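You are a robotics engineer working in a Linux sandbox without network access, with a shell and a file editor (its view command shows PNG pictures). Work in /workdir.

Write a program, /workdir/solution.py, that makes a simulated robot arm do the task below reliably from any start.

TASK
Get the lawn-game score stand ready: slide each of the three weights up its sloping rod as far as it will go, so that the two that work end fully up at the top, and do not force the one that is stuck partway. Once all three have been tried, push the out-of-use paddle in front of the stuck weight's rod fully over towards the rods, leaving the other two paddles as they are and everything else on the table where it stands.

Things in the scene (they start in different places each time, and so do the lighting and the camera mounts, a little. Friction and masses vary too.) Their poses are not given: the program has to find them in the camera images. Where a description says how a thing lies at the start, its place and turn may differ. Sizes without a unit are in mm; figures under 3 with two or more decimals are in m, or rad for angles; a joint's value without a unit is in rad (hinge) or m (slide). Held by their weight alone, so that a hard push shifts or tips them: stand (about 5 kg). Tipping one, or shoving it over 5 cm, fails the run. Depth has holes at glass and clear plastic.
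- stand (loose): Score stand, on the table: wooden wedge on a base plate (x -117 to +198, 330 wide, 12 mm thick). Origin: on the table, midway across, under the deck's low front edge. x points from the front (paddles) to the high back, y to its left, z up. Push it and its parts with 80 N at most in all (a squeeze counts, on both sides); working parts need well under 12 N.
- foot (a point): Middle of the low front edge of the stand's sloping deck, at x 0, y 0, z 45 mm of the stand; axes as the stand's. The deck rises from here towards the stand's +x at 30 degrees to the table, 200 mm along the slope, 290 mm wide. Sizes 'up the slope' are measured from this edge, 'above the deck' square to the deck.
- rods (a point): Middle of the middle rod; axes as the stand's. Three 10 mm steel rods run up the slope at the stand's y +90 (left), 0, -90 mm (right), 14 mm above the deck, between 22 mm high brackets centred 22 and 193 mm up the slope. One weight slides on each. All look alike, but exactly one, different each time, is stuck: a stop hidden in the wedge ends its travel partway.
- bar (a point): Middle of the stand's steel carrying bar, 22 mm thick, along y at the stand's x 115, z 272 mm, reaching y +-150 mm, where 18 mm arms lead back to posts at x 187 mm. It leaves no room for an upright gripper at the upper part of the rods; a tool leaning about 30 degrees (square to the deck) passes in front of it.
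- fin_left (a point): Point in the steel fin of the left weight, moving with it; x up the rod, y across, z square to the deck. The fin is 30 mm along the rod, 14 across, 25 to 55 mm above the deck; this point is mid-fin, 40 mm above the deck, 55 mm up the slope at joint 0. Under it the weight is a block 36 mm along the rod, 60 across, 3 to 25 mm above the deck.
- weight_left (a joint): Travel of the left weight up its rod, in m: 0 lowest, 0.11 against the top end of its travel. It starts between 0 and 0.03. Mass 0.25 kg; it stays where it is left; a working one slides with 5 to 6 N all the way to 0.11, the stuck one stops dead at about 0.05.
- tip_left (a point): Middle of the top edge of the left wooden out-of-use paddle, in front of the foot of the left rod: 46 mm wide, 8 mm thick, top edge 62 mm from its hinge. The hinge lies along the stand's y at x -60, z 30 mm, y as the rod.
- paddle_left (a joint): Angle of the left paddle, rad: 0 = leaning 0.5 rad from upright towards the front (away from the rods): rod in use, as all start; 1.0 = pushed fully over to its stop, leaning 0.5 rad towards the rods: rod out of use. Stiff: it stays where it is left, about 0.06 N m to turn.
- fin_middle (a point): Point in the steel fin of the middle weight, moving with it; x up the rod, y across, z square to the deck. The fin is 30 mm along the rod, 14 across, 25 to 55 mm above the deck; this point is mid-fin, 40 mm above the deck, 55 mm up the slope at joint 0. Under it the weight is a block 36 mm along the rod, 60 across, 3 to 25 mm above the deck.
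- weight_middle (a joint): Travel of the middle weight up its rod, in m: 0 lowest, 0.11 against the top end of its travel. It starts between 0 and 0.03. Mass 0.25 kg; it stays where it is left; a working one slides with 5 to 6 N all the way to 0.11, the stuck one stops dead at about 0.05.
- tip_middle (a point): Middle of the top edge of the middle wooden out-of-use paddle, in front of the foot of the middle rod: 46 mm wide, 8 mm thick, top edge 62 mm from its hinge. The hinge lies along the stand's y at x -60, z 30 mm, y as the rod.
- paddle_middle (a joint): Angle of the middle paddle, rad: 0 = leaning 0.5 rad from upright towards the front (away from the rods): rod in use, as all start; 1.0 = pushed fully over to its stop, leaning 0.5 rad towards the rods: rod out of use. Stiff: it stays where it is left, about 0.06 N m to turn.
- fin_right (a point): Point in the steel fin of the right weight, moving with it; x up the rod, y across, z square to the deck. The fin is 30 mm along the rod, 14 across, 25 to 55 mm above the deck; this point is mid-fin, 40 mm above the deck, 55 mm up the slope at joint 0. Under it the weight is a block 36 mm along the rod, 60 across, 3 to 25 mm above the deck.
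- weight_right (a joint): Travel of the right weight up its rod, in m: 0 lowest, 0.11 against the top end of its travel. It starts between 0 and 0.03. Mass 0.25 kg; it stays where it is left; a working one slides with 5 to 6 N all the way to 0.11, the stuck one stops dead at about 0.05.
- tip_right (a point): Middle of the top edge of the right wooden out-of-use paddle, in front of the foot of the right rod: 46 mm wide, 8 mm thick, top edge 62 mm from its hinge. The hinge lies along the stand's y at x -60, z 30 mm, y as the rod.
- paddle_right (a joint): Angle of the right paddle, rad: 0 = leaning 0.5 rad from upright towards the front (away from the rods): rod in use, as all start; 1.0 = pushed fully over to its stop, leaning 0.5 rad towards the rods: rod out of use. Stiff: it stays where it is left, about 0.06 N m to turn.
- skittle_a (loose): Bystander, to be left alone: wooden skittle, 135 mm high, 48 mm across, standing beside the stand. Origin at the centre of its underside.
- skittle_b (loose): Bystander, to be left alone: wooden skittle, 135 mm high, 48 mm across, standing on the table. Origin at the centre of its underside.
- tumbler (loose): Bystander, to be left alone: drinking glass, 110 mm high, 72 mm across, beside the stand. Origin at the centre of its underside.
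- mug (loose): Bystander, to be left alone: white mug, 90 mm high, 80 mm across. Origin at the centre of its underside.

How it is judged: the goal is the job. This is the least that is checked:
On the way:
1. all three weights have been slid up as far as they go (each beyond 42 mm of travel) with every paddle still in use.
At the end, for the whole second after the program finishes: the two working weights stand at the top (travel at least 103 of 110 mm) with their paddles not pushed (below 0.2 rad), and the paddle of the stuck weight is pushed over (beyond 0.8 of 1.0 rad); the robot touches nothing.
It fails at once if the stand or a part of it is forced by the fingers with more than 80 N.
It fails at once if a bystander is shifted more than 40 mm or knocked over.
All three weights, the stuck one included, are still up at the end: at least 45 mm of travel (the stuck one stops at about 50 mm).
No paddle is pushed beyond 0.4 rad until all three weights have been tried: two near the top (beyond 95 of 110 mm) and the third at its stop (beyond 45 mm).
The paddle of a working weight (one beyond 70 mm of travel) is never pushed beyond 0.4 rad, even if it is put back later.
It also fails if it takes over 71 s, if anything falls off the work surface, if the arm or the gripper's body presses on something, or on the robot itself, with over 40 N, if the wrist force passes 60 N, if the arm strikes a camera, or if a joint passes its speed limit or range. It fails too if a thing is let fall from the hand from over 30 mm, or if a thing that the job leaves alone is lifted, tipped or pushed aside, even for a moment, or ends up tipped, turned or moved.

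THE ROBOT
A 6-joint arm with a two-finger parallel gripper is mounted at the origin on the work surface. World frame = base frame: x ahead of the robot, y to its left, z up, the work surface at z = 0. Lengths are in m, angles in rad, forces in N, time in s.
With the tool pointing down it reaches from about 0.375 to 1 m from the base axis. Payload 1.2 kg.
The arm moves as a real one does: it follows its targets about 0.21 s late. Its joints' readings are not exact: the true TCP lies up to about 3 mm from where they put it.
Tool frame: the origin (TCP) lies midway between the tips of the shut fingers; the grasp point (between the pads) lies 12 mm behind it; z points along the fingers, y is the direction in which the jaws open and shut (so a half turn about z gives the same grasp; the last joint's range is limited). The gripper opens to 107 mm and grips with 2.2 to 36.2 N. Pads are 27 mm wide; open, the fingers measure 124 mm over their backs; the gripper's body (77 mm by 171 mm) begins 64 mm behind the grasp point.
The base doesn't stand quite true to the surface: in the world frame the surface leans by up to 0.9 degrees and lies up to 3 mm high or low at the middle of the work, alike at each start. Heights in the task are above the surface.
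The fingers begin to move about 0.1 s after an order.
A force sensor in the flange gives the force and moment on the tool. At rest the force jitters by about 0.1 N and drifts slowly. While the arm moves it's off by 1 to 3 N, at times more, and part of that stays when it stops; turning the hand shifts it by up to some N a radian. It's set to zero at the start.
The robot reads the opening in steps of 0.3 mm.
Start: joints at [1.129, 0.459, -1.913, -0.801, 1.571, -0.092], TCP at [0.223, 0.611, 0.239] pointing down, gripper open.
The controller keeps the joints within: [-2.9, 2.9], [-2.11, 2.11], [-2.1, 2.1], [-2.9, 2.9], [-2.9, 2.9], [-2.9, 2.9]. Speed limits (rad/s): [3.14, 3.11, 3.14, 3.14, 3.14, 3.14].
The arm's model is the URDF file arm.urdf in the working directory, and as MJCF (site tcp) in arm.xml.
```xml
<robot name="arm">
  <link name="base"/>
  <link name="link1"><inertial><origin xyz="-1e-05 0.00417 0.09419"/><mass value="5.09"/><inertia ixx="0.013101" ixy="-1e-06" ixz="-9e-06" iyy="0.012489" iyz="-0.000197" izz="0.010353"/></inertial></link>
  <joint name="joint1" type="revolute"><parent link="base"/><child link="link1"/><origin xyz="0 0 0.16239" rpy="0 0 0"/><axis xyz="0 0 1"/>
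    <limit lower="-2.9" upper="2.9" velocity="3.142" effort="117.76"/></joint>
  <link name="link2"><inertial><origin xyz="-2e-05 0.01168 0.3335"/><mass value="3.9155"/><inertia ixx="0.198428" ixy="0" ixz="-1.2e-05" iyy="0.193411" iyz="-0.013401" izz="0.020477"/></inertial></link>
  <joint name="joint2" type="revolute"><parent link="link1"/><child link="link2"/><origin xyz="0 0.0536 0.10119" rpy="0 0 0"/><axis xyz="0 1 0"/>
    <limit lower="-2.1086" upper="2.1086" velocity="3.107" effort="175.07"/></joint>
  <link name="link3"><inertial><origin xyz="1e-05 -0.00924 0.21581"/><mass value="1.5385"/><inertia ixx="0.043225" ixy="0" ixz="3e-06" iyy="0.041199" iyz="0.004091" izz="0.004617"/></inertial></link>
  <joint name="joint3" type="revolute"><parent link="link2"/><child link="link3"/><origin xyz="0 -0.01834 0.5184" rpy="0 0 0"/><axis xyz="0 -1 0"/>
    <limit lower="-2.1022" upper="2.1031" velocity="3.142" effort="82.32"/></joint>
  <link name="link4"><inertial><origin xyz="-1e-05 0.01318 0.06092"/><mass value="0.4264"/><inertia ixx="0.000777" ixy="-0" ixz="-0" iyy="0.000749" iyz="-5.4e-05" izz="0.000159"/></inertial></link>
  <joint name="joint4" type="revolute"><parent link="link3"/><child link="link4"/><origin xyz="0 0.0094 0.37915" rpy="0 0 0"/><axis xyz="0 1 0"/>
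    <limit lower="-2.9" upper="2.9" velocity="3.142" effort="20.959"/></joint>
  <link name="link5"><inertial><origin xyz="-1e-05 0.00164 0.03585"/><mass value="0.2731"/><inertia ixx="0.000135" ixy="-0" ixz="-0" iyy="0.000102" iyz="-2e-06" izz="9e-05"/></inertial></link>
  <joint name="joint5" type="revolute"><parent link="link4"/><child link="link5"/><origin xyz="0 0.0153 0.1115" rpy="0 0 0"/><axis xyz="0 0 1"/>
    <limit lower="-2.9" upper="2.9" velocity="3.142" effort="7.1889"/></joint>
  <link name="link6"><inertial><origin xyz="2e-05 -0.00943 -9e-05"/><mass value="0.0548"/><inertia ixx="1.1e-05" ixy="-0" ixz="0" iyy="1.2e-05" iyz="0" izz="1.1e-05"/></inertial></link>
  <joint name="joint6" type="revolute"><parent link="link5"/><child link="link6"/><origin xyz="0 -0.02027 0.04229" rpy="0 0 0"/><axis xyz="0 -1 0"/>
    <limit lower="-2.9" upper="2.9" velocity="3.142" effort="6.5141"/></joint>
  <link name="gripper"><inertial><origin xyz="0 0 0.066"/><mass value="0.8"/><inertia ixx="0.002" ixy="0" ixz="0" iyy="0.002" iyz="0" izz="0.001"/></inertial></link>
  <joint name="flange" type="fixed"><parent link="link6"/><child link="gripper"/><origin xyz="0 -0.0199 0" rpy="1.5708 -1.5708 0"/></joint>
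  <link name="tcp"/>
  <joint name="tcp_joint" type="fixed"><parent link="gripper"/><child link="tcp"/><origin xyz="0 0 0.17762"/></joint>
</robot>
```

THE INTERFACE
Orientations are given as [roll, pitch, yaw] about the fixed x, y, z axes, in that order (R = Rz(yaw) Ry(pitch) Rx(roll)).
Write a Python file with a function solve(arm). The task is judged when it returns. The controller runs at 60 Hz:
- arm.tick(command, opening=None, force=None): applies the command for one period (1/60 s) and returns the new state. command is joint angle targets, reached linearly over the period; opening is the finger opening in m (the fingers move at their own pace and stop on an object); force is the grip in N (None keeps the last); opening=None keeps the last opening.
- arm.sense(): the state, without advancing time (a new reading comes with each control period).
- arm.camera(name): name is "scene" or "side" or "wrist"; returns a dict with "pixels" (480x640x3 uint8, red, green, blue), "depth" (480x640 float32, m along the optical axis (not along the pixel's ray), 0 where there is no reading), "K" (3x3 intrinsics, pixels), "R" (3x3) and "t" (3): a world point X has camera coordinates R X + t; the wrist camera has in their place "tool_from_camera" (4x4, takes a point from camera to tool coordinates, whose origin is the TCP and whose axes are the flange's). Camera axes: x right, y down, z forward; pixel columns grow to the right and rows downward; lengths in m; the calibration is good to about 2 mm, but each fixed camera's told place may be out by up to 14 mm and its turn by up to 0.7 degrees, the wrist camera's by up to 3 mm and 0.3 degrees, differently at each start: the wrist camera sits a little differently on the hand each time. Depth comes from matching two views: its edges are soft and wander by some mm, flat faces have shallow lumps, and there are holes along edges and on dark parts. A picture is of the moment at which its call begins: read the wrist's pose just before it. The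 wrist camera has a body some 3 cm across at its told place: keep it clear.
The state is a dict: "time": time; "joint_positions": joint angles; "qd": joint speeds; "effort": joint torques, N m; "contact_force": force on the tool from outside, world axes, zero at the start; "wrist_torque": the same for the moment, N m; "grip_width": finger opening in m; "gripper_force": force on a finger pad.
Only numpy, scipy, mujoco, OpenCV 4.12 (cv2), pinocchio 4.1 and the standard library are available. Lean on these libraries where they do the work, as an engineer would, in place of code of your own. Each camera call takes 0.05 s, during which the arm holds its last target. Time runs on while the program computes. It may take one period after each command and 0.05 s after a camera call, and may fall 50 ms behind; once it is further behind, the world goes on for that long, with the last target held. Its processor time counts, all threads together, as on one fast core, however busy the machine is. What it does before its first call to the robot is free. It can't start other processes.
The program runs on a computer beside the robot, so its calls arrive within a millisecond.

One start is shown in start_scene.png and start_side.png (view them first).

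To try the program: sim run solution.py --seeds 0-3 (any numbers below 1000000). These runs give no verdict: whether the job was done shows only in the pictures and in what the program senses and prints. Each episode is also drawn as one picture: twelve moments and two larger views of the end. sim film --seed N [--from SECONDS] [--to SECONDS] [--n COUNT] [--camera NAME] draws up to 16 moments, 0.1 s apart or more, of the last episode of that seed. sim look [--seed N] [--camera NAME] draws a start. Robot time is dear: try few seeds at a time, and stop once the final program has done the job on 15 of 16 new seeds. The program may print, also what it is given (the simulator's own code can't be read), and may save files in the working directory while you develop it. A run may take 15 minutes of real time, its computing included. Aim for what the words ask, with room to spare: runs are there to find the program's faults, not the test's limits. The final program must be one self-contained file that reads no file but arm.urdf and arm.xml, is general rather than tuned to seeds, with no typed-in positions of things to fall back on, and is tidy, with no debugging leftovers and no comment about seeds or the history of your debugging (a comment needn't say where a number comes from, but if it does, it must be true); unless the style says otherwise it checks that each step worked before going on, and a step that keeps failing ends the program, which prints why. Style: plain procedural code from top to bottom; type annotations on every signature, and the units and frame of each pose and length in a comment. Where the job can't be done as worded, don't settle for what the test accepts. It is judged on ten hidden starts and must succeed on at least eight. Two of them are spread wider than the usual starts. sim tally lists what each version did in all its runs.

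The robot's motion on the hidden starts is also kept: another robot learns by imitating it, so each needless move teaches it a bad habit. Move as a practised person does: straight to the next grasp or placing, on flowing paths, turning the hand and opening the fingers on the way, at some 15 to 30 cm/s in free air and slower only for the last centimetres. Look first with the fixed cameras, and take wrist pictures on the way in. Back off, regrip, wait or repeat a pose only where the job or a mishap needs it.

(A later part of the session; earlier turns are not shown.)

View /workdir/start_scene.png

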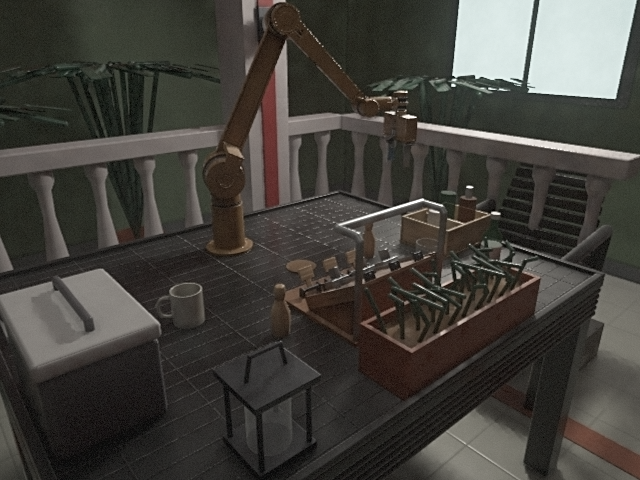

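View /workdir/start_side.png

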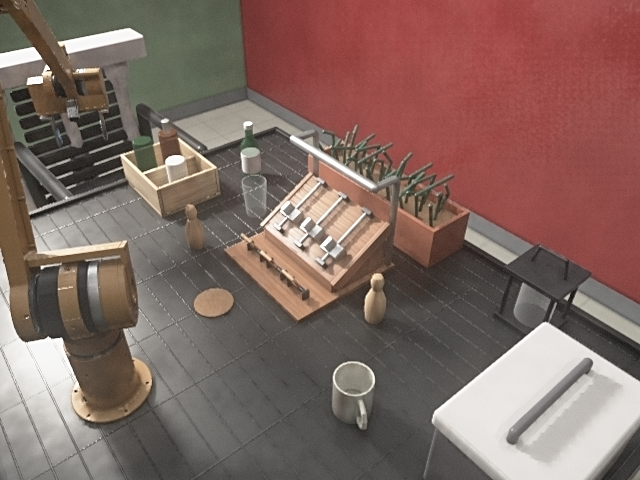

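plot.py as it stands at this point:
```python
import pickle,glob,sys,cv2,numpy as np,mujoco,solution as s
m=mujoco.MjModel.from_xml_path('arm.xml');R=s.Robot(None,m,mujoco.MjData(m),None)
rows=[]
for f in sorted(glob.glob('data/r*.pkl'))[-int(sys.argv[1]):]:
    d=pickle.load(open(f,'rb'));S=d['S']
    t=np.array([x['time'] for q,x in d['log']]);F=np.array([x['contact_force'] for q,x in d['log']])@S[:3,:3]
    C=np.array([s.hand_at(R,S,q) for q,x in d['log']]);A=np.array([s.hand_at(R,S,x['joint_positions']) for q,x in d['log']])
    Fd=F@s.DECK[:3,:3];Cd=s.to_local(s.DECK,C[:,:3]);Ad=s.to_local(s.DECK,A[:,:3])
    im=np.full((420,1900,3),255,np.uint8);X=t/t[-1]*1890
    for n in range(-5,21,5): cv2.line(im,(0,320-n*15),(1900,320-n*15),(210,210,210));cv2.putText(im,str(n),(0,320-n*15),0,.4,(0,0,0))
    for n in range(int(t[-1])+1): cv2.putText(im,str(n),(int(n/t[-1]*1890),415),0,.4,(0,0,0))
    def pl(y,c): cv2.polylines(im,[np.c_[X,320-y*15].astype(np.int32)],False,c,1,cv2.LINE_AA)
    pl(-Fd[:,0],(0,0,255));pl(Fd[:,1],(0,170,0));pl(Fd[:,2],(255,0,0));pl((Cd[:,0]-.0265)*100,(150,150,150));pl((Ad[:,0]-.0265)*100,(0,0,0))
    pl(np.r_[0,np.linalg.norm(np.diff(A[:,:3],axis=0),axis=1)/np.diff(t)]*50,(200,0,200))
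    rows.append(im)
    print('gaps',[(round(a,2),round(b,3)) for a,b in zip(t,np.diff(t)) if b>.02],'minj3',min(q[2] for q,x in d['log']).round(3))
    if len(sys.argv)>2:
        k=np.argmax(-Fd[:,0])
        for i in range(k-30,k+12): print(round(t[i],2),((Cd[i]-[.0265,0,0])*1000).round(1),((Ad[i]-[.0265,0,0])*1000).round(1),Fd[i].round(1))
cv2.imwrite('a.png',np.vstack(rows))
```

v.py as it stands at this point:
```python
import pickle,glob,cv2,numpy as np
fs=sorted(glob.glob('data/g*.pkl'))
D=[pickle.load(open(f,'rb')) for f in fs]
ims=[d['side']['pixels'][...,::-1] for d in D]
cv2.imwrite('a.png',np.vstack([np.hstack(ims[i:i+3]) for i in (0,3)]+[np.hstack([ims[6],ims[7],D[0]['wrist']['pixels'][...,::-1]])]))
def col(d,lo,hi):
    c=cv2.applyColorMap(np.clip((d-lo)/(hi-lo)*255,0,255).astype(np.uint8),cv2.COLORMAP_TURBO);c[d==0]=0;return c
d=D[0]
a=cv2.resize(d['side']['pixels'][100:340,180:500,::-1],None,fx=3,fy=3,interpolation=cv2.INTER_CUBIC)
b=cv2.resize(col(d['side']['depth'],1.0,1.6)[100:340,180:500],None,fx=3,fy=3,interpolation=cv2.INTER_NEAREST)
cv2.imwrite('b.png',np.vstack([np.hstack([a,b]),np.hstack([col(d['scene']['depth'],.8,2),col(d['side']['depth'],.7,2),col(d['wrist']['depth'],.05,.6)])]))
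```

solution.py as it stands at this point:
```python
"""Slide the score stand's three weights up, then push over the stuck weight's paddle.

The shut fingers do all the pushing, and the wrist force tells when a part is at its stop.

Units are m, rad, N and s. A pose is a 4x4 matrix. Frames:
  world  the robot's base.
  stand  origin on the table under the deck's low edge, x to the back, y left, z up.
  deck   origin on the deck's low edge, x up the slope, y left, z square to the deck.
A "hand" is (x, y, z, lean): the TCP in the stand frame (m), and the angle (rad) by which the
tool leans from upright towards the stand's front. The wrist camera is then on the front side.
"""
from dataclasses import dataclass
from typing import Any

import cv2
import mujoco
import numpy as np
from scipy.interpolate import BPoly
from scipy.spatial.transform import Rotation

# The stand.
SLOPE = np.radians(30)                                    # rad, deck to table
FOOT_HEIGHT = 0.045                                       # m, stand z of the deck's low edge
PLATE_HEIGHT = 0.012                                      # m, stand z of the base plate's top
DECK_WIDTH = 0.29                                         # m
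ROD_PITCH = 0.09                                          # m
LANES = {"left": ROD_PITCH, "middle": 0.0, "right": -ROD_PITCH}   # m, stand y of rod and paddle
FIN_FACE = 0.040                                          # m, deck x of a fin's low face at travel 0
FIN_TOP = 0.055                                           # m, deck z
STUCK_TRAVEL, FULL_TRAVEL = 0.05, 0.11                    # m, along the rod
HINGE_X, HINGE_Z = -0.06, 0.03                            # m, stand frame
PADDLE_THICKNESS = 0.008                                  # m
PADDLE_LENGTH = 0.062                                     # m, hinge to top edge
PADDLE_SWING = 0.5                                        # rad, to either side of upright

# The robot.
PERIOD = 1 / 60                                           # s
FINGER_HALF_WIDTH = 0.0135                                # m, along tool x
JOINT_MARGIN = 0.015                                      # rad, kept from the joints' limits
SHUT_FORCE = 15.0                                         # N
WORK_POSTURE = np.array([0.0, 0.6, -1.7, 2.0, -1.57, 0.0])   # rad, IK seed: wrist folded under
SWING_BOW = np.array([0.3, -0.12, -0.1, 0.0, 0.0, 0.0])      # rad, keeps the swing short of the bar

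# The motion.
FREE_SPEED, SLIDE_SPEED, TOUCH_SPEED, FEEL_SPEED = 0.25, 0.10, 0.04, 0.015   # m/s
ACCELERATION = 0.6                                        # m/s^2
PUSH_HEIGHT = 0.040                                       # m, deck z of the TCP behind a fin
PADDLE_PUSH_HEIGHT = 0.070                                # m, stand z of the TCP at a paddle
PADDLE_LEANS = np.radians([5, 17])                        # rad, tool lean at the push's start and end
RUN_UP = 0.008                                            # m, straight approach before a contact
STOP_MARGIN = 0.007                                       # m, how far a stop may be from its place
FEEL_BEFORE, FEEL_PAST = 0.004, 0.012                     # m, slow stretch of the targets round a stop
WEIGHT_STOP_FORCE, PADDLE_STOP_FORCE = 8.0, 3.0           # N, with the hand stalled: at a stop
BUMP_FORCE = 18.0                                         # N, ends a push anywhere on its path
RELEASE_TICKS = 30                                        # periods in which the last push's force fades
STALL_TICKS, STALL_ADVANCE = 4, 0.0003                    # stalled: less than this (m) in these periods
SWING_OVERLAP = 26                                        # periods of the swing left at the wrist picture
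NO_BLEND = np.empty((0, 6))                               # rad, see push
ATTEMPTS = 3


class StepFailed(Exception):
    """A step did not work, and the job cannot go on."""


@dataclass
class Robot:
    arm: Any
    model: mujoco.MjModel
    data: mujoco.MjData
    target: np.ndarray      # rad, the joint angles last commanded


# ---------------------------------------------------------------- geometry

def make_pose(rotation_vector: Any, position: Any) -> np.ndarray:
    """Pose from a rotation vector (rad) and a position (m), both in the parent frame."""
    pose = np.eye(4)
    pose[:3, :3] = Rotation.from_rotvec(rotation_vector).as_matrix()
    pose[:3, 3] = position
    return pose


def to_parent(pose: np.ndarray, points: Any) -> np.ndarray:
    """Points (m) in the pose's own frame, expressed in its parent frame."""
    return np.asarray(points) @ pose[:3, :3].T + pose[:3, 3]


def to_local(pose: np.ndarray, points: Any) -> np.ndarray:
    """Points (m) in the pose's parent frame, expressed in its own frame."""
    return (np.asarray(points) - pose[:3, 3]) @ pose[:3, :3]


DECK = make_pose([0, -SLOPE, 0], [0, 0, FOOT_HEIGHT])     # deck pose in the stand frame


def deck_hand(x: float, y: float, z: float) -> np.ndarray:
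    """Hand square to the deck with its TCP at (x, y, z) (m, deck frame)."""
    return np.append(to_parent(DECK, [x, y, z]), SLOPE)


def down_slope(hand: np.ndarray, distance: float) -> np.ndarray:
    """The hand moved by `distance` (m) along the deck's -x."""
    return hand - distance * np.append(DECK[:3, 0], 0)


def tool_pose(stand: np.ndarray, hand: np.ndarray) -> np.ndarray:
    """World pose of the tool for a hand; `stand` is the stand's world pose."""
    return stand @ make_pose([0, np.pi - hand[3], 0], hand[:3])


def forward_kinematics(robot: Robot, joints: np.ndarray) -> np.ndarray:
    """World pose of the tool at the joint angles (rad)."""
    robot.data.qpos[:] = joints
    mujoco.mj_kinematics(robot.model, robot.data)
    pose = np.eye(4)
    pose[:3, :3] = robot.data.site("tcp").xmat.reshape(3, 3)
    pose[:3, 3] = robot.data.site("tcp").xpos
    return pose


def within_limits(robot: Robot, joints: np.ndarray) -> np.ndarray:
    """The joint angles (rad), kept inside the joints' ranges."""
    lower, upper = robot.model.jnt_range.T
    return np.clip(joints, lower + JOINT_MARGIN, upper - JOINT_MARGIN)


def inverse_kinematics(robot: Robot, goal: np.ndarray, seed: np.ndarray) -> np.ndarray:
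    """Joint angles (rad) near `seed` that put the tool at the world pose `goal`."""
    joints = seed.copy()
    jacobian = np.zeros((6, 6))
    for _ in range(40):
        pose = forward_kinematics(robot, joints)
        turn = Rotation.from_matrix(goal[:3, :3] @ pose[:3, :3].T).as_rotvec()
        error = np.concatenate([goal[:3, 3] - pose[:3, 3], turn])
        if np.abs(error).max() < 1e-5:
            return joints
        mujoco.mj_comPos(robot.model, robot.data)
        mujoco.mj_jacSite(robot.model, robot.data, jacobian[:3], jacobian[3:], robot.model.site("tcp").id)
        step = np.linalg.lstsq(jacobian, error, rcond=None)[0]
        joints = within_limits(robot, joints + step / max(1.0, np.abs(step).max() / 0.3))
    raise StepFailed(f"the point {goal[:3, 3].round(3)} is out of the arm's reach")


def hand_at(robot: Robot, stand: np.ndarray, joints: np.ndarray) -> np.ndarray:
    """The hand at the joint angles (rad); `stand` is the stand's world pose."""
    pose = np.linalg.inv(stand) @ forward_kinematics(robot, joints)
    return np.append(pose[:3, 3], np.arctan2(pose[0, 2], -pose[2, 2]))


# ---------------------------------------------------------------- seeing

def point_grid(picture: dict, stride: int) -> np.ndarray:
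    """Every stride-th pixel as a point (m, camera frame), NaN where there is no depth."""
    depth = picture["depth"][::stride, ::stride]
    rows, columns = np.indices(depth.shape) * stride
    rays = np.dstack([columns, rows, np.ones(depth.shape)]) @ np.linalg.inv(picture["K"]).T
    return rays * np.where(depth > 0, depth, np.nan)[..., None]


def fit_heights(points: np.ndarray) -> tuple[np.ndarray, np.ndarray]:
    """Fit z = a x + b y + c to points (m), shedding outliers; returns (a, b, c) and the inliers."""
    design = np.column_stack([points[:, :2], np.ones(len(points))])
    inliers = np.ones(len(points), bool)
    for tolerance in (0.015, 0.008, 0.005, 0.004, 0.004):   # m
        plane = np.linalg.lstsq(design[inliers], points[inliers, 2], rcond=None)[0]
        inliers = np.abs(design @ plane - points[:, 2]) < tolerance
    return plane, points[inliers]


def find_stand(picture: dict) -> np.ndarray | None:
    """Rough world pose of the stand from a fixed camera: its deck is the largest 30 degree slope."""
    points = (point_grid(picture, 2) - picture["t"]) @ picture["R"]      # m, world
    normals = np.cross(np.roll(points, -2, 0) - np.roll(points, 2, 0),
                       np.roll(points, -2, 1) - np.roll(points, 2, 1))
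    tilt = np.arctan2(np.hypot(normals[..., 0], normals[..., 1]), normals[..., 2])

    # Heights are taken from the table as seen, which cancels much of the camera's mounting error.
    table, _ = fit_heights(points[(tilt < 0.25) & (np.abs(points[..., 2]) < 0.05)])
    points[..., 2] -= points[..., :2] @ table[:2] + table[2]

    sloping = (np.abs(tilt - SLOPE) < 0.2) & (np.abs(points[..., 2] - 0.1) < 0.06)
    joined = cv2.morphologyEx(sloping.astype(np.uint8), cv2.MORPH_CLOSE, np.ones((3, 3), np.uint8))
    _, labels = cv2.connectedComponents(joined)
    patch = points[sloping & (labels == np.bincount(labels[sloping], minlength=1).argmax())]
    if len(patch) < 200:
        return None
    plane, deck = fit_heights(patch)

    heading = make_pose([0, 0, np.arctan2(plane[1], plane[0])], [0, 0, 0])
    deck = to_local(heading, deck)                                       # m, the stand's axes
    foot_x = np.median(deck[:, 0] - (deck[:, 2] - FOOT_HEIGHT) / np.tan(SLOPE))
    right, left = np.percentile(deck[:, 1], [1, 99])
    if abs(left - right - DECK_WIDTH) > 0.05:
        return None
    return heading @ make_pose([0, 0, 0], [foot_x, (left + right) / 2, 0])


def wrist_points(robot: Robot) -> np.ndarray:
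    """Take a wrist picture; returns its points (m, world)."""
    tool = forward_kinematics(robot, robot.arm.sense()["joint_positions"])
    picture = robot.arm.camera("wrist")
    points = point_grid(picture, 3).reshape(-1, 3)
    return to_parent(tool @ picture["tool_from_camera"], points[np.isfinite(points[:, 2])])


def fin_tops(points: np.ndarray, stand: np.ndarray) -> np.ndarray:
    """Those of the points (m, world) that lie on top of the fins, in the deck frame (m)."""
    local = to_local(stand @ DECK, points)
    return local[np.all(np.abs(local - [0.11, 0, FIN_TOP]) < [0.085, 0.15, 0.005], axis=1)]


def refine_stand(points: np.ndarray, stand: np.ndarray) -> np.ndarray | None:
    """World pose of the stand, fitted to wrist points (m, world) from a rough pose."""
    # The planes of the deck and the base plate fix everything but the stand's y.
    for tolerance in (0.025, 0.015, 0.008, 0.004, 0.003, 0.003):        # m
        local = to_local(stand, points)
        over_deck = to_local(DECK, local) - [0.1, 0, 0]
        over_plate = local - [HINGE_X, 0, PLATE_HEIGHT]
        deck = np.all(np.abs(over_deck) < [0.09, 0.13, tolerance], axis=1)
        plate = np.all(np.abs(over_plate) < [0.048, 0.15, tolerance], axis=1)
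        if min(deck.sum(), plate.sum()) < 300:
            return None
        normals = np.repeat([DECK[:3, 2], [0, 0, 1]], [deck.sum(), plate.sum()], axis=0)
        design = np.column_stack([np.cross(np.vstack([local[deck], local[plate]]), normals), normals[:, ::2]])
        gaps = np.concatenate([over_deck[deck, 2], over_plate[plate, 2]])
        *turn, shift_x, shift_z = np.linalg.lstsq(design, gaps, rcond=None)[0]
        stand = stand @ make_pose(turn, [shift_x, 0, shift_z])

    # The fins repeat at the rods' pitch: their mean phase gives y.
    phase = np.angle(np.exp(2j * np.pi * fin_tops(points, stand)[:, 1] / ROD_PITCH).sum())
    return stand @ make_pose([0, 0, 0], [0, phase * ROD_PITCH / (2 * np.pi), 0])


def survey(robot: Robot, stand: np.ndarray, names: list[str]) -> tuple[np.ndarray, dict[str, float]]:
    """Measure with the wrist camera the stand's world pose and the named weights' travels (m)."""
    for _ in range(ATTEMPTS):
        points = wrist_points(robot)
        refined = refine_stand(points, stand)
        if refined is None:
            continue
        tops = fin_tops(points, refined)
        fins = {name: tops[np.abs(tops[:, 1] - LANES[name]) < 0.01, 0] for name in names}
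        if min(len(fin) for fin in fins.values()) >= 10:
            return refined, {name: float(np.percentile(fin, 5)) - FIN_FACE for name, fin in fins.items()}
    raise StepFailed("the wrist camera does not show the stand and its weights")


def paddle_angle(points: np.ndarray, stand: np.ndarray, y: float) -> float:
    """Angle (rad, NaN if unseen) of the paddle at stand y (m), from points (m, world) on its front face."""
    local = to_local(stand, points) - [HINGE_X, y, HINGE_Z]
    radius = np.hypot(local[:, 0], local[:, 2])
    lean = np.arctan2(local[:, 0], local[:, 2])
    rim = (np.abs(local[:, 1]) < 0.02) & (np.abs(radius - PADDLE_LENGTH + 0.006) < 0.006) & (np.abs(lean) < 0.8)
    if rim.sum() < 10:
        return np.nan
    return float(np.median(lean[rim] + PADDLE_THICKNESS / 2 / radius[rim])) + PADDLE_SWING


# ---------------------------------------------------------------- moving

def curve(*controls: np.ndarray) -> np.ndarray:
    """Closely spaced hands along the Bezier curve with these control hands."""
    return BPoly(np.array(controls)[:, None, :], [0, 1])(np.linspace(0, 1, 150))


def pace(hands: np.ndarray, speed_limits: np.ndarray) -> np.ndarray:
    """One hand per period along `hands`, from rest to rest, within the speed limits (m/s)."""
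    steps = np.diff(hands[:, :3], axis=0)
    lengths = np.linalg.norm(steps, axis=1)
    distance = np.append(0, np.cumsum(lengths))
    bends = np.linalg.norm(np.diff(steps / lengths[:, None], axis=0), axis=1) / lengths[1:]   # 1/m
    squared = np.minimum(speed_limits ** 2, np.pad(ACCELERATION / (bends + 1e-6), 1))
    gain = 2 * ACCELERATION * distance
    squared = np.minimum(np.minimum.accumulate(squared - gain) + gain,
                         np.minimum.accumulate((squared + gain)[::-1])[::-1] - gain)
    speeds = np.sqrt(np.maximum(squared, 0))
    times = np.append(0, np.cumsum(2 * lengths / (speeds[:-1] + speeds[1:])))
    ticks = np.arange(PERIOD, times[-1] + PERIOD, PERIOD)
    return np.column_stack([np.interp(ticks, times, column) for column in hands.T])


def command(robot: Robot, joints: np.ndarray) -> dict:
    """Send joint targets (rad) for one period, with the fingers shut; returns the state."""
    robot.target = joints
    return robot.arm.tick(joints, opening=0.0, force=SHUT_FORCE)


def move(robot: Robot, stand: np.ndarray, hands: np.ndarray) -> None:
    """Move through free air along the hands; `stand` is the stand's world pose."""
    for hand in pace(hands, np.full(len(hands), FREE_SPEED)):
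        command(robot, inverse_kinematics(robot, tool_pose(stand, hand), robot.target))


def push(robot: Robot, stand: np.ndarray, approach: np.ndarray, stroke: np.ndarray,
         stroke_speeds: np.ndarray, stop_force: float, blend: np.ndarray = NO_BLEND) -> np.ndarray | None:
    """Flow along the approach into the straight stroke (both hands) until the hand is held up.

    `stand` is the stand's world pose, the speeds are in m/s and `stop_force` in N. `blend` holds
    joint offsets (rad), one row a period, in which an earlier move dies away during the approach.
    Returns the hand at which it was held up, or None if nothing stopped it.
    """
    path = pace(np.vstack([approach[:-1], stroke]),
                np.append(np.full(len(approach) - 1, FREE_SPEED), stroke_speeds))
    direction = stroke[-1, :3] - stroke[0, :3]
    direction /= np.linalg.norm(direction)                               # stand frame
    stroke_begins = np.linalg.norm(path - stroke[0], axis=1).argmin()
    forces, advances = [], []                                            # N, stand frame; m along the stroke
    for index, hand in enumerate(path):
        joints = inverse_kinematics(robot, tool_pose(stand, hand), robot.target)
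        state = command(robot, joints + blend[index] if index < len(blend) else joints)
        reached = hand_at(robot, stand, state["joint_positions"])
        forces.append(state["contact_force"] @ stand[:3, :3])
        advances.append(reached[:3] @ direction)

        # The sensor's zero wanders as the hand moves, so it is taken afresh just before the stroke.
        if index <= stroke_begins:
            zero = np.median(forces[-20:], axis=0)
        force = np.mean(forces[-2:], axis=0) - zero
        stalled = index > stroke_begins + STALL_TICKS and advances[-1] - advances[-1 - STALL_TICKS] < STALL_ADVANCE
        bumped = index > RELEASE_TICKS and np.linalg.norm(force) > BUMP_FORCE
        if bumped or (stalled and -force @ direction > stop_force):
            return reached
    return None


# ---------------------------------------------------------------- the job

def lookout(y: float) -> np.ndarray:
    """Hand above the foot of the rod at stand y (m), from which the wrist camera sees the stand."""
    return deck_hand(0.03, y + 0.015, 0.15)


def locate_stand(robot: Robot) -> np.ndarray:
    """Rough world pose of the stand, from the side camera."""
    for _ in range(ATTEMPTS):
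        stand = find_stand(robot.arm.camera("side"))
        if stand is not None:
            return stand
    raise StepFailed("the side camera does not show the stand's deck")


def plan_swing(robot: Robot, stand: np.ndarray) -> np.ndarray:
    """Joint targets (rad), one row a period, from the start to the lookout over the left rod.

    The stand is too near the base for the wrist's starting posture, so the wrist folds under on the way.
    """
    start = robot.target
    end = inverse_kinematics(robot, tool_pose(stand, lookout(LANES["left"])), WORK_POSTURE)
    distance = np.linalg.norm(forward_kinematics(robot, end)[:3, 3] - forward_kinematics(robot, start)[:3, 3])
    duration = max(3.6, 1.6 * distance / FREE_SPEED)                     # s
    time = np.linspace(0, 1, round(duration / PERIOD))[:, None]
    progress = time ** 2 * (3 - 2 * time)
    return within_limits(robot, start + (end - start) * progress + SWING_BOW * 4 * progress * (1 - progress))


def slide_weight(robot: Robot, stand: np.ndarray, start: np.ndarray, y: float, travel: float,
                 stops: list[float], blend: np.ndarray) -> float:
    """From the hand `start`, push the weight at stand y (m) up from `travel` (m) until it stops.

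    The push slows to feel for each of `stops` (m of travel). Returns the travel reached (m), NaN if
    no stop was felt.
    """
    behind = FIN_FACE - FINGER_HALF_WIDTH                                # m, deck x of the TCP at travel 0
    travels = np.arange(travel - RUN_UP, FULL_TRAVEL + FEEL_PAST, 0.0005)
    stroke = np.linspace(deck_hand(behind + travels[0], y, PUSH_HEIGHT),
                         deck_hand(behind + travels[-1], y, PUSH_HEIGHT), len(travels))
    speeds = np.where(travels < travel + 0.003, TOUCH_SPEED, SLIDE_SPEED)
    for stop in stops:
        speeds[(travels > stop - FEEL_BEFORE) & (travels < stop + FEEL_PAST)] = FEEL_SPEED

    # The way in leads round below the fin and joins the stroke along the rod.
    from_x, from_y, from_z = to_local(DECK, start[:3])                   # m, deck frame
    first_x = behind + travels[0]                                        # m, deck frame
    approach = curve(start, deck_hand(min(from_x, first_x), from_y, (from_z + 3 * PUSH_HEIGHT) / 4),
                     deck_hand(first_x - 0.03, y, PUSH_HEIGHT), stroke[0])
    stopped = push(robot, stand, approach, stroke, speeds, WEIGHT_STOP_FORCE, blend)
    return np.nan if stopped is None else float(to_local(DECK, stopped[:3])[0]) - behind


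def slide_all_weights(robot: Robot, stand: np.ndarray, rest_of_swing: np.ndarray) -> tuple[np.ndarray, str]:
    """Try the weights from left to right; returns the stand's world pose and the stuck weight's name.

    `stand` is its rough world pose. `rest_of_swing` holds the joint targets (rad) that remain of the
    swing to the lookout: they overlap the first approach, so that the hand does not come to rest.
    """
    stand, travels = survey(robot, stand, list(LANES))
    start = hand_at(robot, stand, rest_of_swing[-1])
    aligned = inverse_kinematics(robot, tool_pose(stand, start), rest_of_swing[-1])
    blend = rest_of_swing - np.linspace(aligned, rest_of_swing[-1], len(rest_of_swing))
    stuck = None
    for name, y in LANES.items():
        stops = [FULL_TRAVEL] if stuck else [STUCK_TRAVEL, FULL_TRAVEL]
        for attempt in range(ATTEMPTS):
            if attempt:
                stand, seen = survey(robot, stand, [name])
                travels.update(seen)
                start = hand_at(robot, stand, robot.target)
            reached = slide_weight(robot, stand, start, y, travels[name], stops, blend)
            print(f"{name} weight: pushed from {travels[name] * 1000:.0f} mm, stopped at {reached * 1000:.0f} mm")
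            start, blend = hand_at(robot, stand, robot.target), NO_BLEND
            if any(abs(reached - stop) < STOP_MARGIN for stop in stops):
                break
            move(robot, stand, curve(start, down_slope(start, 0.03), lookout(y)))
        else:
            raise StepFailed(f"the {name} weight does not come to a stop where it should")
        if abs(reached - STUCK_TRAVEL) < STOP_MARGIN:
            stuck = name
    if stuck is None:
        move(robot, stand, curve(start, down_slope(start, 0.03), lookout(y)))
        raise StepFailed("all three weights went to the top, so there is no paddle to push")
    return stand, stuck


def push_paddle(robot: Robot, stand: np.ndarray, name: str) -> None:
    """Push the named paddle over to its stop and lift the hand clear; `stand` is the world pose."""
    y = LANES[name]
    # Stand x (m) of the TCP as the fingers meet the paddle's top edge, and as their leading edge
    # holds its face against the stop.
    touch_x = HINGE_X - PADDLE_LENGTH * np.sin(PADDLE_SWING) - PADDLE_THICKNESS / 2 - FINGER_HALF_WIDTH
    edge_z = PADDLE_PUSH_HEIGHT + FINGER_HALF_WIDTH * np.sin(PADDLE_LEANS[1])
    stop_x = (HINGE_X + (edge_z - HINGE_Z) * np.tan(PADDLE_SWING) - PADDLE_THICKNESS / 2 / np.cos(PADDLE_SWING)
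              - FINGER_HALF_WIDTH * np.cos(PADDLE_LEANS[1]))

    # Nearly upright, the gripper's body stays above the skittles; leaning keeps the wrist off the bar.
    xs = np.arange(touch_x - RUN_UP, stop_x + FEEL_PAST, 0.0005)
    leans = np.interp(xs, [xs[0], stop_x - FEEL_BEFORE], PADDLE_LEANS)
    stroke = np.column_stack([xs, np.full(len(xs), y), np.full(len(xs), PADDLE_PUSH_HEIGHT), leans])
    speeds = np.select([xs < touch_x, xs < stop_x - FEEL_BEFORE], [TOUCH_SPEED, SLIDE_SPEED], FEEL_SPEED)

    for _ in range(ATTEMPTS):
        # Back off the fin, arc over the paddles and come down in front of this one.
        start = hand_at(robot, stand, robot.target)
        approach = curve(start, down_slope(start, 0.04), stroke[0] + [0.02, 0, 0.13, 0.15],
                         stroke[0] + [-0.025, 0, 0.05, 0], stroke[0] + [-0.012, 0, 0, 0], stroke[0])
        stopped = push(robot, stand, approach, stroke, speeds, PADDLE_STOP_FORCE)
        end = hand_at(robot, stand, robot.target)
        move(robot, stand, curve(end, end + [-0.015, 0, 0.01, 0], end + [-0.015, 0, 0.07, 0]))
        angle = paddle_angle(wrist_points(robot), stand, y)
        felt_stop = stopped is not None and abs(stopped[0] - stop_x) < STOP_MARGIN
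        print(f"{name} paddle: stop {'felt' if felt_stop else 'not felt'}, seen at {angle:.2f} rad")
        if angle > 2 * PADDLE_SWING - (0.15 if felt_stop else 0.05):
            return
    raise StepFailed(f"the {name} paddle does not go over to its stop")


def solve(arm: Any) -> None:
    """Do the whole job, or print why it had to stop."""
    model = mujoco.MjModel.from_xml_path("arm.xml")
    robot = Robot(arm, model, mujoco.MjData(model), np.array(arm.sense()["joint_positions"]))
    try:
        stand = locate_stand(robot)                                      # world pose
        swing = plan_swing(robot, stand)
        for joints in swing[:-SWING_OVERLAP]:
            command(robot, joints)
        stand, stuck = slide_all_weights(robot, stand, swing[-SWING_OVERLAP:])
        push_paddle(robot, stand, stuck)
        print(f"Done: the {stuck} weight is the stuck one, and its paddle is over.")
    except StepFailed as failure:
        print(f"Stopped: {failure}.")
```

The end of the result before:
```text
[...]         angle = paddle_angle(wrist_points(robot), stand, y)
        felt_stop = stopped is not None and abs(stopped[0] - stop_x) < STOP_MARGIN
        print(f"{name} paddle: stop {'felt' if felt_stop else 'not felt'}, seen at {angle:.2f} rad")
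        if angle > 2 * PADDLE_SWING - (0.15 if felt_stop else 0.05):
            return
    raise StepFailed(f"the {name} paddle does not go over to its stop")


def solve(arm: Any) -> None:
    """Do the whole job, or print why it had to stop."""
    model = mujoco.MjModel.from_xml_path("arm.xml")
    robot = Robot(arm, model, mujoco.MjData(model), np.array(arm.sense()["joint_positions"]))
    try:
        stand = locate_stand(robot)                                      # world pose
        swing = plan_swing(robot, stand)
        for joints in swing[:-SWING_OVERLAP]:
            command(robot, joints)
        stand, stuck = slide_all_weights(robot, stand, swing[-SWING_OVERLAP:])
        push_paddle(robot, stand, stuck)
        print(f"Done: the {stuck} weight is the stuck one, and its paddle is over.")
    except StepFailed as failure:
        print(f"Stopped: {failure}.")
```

```bash
cd /workdir; python3 - <<'E'
s=open('solution.py').read()
def rep(a,b):
    global s
    assert s.count(a)==1,a
    s=s.replace(a,b)
rep("np.ones((3, 3), np.uint8)","np.ones((5, 5), np.uint8)")
rep("    return local[np.all(np.abs(local - [0.11, 0, FIN_TOP]) < [0.085, 0.15, 0.005], axis=1)]",
"    centre, half_size = [0.11, 0, FIN_TOP], [0.085, 0.15, 0.005]         # m, deck frame: box the tops sweep\n    return local[np.all(np.abs(local - centre) < half_size, axis=1)]")
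rep("        over_deck = to_local(DECK, local) - [0.1, 0, 0]\n","        over_deck = to_local(DECK, local) - [0.1, 0, 0]                  # m, from the deck's middle\n")
rep("        over_plate = local - [HINGE_X, 0, PLATE_HEIGHT]\n","        over_plate = local - [HINGE_X, 0, PLATE_HEIGHT]                  # m, from the plate under the hinges\n")
rep("    local = to_local(stand, points) - [HINGE_X, y, HINGE_Z]\n","    local = to_local(stand, points) - [HINGE_X, y, HINGE_Z]              # m from the hinge, the stand's axes\n")
rep("    return deck_hand(0.03, y + 0.015, 0.15)","    return deck_hand(0.03, y + 0.015, 0.15)      # m, deck frame; offset so that the fingers hide no fin")
rep("        # Back off the fin, arc over the paddles and come down in front of this one.\n","        # Back off the fin, arc over the paddles and come down in front of this one.\n        # The offsets are hands too: m in the stand frame, and rad of lean.\n")
rep("        [name" if False else '''            print(f"{name} weight: pushed from {travels[name] * 1000:.0f} mm, stopped at {reached * 1000:.0f} mm")
''','''            outcome = "no stop felt" if np.isnan(reached) else f"stopped at {reached * 1000:.0f} mm"
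            print(f"{name} weight: pushed from {travels[name] * 1000:.0f} mm, {outcome}")
''')
open('solution.py','w').write(s)
E
cat > off.py <<'E'
import pickle,glob,numpy as np,mujoco,solution as s,itertools
np.set_printoptions(precision=3,suppress=True)
src=open('solution.py').read()
for k in('3, 3','5, 5'):
  g={};exec(src.replace("(5, 5)",f"({k})").replace("    if abs(left - right - DECK","    print(len(patch),len(deck),round(left-right,3),end=' ')\n    if abs(left - right - DECK"),g)
  for f in sorted(glob.glob('data/r*.pkl')):
    d=pickle.load(open(f,'rb'));S=g['find_stand'](d['pics'][0][2]);E=np.linalg.inv(d['S'])@S
    print(k,E[:3,3],np.degrees(np.arctan2(E[1,0],E[0,0])).round(1))
for f in sorted(glob.glob('data/g*.pkl')): print(g['find_stand'](pickle.load(open(f,'rb'))['side'])[:2,3])
m=mujoco.MjModel.from_xml_path('arm.xml');R=s.Robot(None,m,mujoco.MjData(m),None)
# wrist fit basin
d=pickle.load(open(sorted(glob.glob('data/r*.pkl'))[-1],'rb'));_,st,c=d['pics'][1]
P=s.point_grid(c,3).reshape(-1,3);P=s.to_parent(s.forward_kinematics(R,st['joint_positions'])@c['tool_from_camera'],P[np.isfinite(P[:,2])])
w=0
for dx,dy,dz,a in itertools.product((-.03,.03),(-.03,.03),(-.008,.008),(-.08,.08)):
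    S=s.refine_stand(P,d['S']@s.make_pose([0,0,a],[dx,dy,dz]));print('fail' if S is None else round(np.linalg.norm(S[:3,3]-d['S'][:3,3])*1000,1),end=' ')
print()
# reach along the real paths
d=pickle.load(open(sorted(glob.glob('data/r*.pkl'))[-1],'rb'))
H=[s.lookout(.09)]+[s.deck_hand(.008,y,.04) for y in(.09,0,-.09)]+[s.deck_hand(.14,y,.04) for y in(.09,0,-.09)]+[np.array([x,y,z,l]) for y in(.09,0,-.09) for x,z,l in((-.121,.08,.087),(-.11,.11,.15),(-.07,.14,.3),(-.05,.07,.3))]
for r in(.44,.46,.48,.5,.6):
    o=[]
    for az,dy in itertools.product((-.35,0,.35),(-.35,0,.35)):
        S=s.make_pose([0,0,az+dy],[r*np.cos(az),r*np.sin(az),0])
        try:o.append(min(s.inverse_kinematics(R,s.tool_pose(S,h),s.WORK_POSTURE)[2] for h in H).round(2))
        except s.StepFailed:o.append(np.nan)
    print(r,np.array(o))
E
python3 off.py
```

```text
842 483 0.288 3, 3 [-0.007 -0.017 -0.   ] -0.3
937 572 0.295 3, 3 [-0.013 -0.007  0.002] 0.1
611 336 0.281 3, 3 [-0.015 -0.017  0.006] 1.2
714 355 0.291 3, 3 [ 0.001 -0.014  0.002] -0.9
944 530 0.297 3, 3 [ 0.004  0.005 -0.   ] -1.2
947 513 0.29 3, 3 [-0.    -0.002  0.001] 0.0
861 485 0.289 5, 5 [-0.007 -0.016 -0.   ] -0.1
942 571 0.295 5, 5 [-0.013 -0.007  0.002] 0.1
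737 412 0.291 5, 5 [-0.014 -0.01   0.006] 0.3
848 442 0.296 5, 5 [ 0.002 -0.011  0.002] -1.5
948 532 0.297 5, 5 [ 0.004  0.005 -0.   ] -1.1
949 516 0.29 5, 5 [-0.    -0.002  0.001] 0.0
957 520 0.293 [ 0.52  -0.048]
916 541 0.29 [0.51 0.  ]
867 482 0.291 [0.537 0.029]
1037 632 0.293 [ 0.492 -0.142]
936 517 0.295 [ 0.54  -0.104]
933 348 0.29 [0.542 0.02 ]
767 391 0.292 [0.501 0.113]
940 576 0.294 [ 0.511 -0.055]
0.2 0.2 0.2 0.2 0.1 0.1 0.1 0.1 0.2 0.2 0.2 0.2 0.1 0.1 0.1 0.1 
0.44 [nan nan nan nan nan nan nan nan nan]
0.46 [  nan -2.08   nan   nan -2.08   nan   nan -2.08   nan]
0.48 [-2.08 -2.02 -2.09 -2.08 -2.02 -2.09 -2.08 -2.02 -2.09]
0.5 [-2.03 -1.97 -2.03 -2.03 -1.97 -2.03 -2.03 -1.97 -2.03]
0.6 [-1.73 -1.67 -1.76 -1.73 -1.67 -1.76 -1.73 -1.67 -1.76]
```

```bash
cd /workdir; python3 - <<'E'
s=open('solution.py').read()
i=s.index("def within_limits(");j=s.index("def hand_at(")
s=s[:i]+'''def joint_bounds(robot: Robot) -> np.ndarray:
    """The lowest and the highest joint angles (rad) to command, as two rows."""
    return robot.model.jnt_range.T + [[JOINT_MARGIN], [-JOINT_MARGIN]]


def inverse_kinematics(robot: Robot, goal: np.ndarray, seed: np.ndarray) -> np.ndarray:
    """Joint angles (rad) near `seed` that put the tool at the world pose `goal`.

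    At a joint's limit the position is kept and the orientation gives way a little.
    """
    joints = seed.copy()
    jacobian = np.zeros((6, 6))
    weights = np.repeat([1.0, 0.02], 3)                                  # position in m; turn in m per rad
    for _ in range(40):
        pose = forward_kinematics(robot, joints)
        turn = Rotation.from_matrix(goal[:3, :3] @ pose[:3, :3].T).as_rotvec()
        error = np.concatenate([goal[:3, 3] - pose[:3, 3], turn])
        mujoco.mj_comPos(robot.model, robot.data)
        mujoco.mj_jacSite(robot.model, robot.data, jacobian[:3], jacobian[3:], robot.model.site("tcp").id)
        step = lsq_linear(jacobian * weights[:, None], error * weights, joint_bounds(robot) - joints, "bvls").x
        joints += step / max(1.0, np.abs(step).max() / 0.3)
        if np.abs(step).max() < 1e-4:
            break
    if np.linalg.norm(error[:3]) > 0.002 or np.linalg.norm(turn) > 0.2:  # m, rad
        raise StepFailed(f"the point {goal[:3, 3].round(3)} is out of the arm's reach")
    return joints


'''+s[j:]
s=s.replace("from scipy.spatial.tr","from scipy.optimize import lsq_linear\nfrom scipy.spatial.tr")
a="    return within_limits(robot, start + (end - start) * progress + SWING_BOW * 4 * progress * (1 - progress))"
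assert a in s
s=s.replace(a,"    swing = start + (end - start) * progress + SWING_BOW * 4 * progress * (1 - progress)\n    return np.clip(swing, *joint_bounds(robot))")
open('solution.py','w').write(s)
E
python3 off.py | tail -5; sim run solution.py --seeds 100-103
```

```text
0.44 [-2.09 -2.09 -2.09 -2.09 -2.09 -2.09 -2.09 -2.09 -2.09]
0.46 [-2.09 -2.08 -2.09 -2.09 -2.08 -2.09 -2.09 -2.08 -2.09]
0.48 [-2.08 -2.02 -2.09 -2.08 -2.02 -2.09 -2.08 -2.02 -2.09]
0.5 [-2.03 -1.97 -2.03 -2.03 -1.97 -2.03 -2.03 -1.97 -2.03]
0.6 [-1.73 -1.67 -1.76 -1.73 -1.67 -1.76 -1.73 -1.67 -1.76]
seed 100: ran (16.97 s)
  peaks (forces smoothed over 0.04 s; joint_speed as a share of its limit): {'wrist_N': 10.96, 'joint_speed': 0.38}
  printed:
    left weight: pushed from 16 mm, stopped at 107 mm
    middle weight: pushed from 23 mm, stopped at 50 mm
    right weight: pushed from 15 mm, stopped at 108 mm
    middle paddle: stop felt, seen at 1.02 rad
    Done: the middle weight is the stuck one, and its paddle is over.
seed 101: ran (17.75 s)
  peaks (forces smoothed over 0.04 s; joint_speed as a share of its limit): {'wrist_N': 10.87, 'joint_speed': 0.39}
  printed:
    left weight: pushed from 12 mm, stopped at 108 mm
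    middle weight: pushed from 20 mm, stopped at 109 mm
    right weight: pushed from 11 mm, stopped at 50 mm
    right paddle: stop felt, seen at 1.03 rad
    Done: the right weight is the stuck one, and its paddle is over.
seed 102: ran (16.6 s)
  peaks (forces smoothed over 0.04 s; joint_speed as a share of its limit): {'wrist_N': 11.18, 'joint_speed': 0.42}
  printed:
    left weight: pushed from 18 mm, stopped at 109 mm
    middle weight: pushed from 22 mm, stopped at 51 mm
    right weight: pushed from 29 mm, stopped at 109 mm
    middle paddle: stop felt, seen at 0.98 rad
    Done: the middle weight is the stuck one, and its paddle is over.
seed 103: ran (15.85 s)
  peaks (forces smoothed over 0.04 s; joint_speed as a share of its limit): {'wrist_N': 11.45, 'joint_speed': 0.39}
  printed:
    left weight: pushed from 28 mm, stopped at 50 mm
    middle weight: pushed from 20 mm, stopped at 108 mm
    right weight: pushed from 6 mm, stopped at 107 mm
    left paddle: stop felt, seen at 1.01 rad
    Done: the left weight is the stuck one, and its paddle is over.
seed 100 drawn, picture: /workdir/pics/film_22_100.png
seed 101 drawn, picture: /workdir/pics/film_22_101.png
seed 102 drawn, picture: /workdir/pics/film_22_102.png
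seed 103 drawn, picture: /workdir/pics/film_22_103.png
4 run
```

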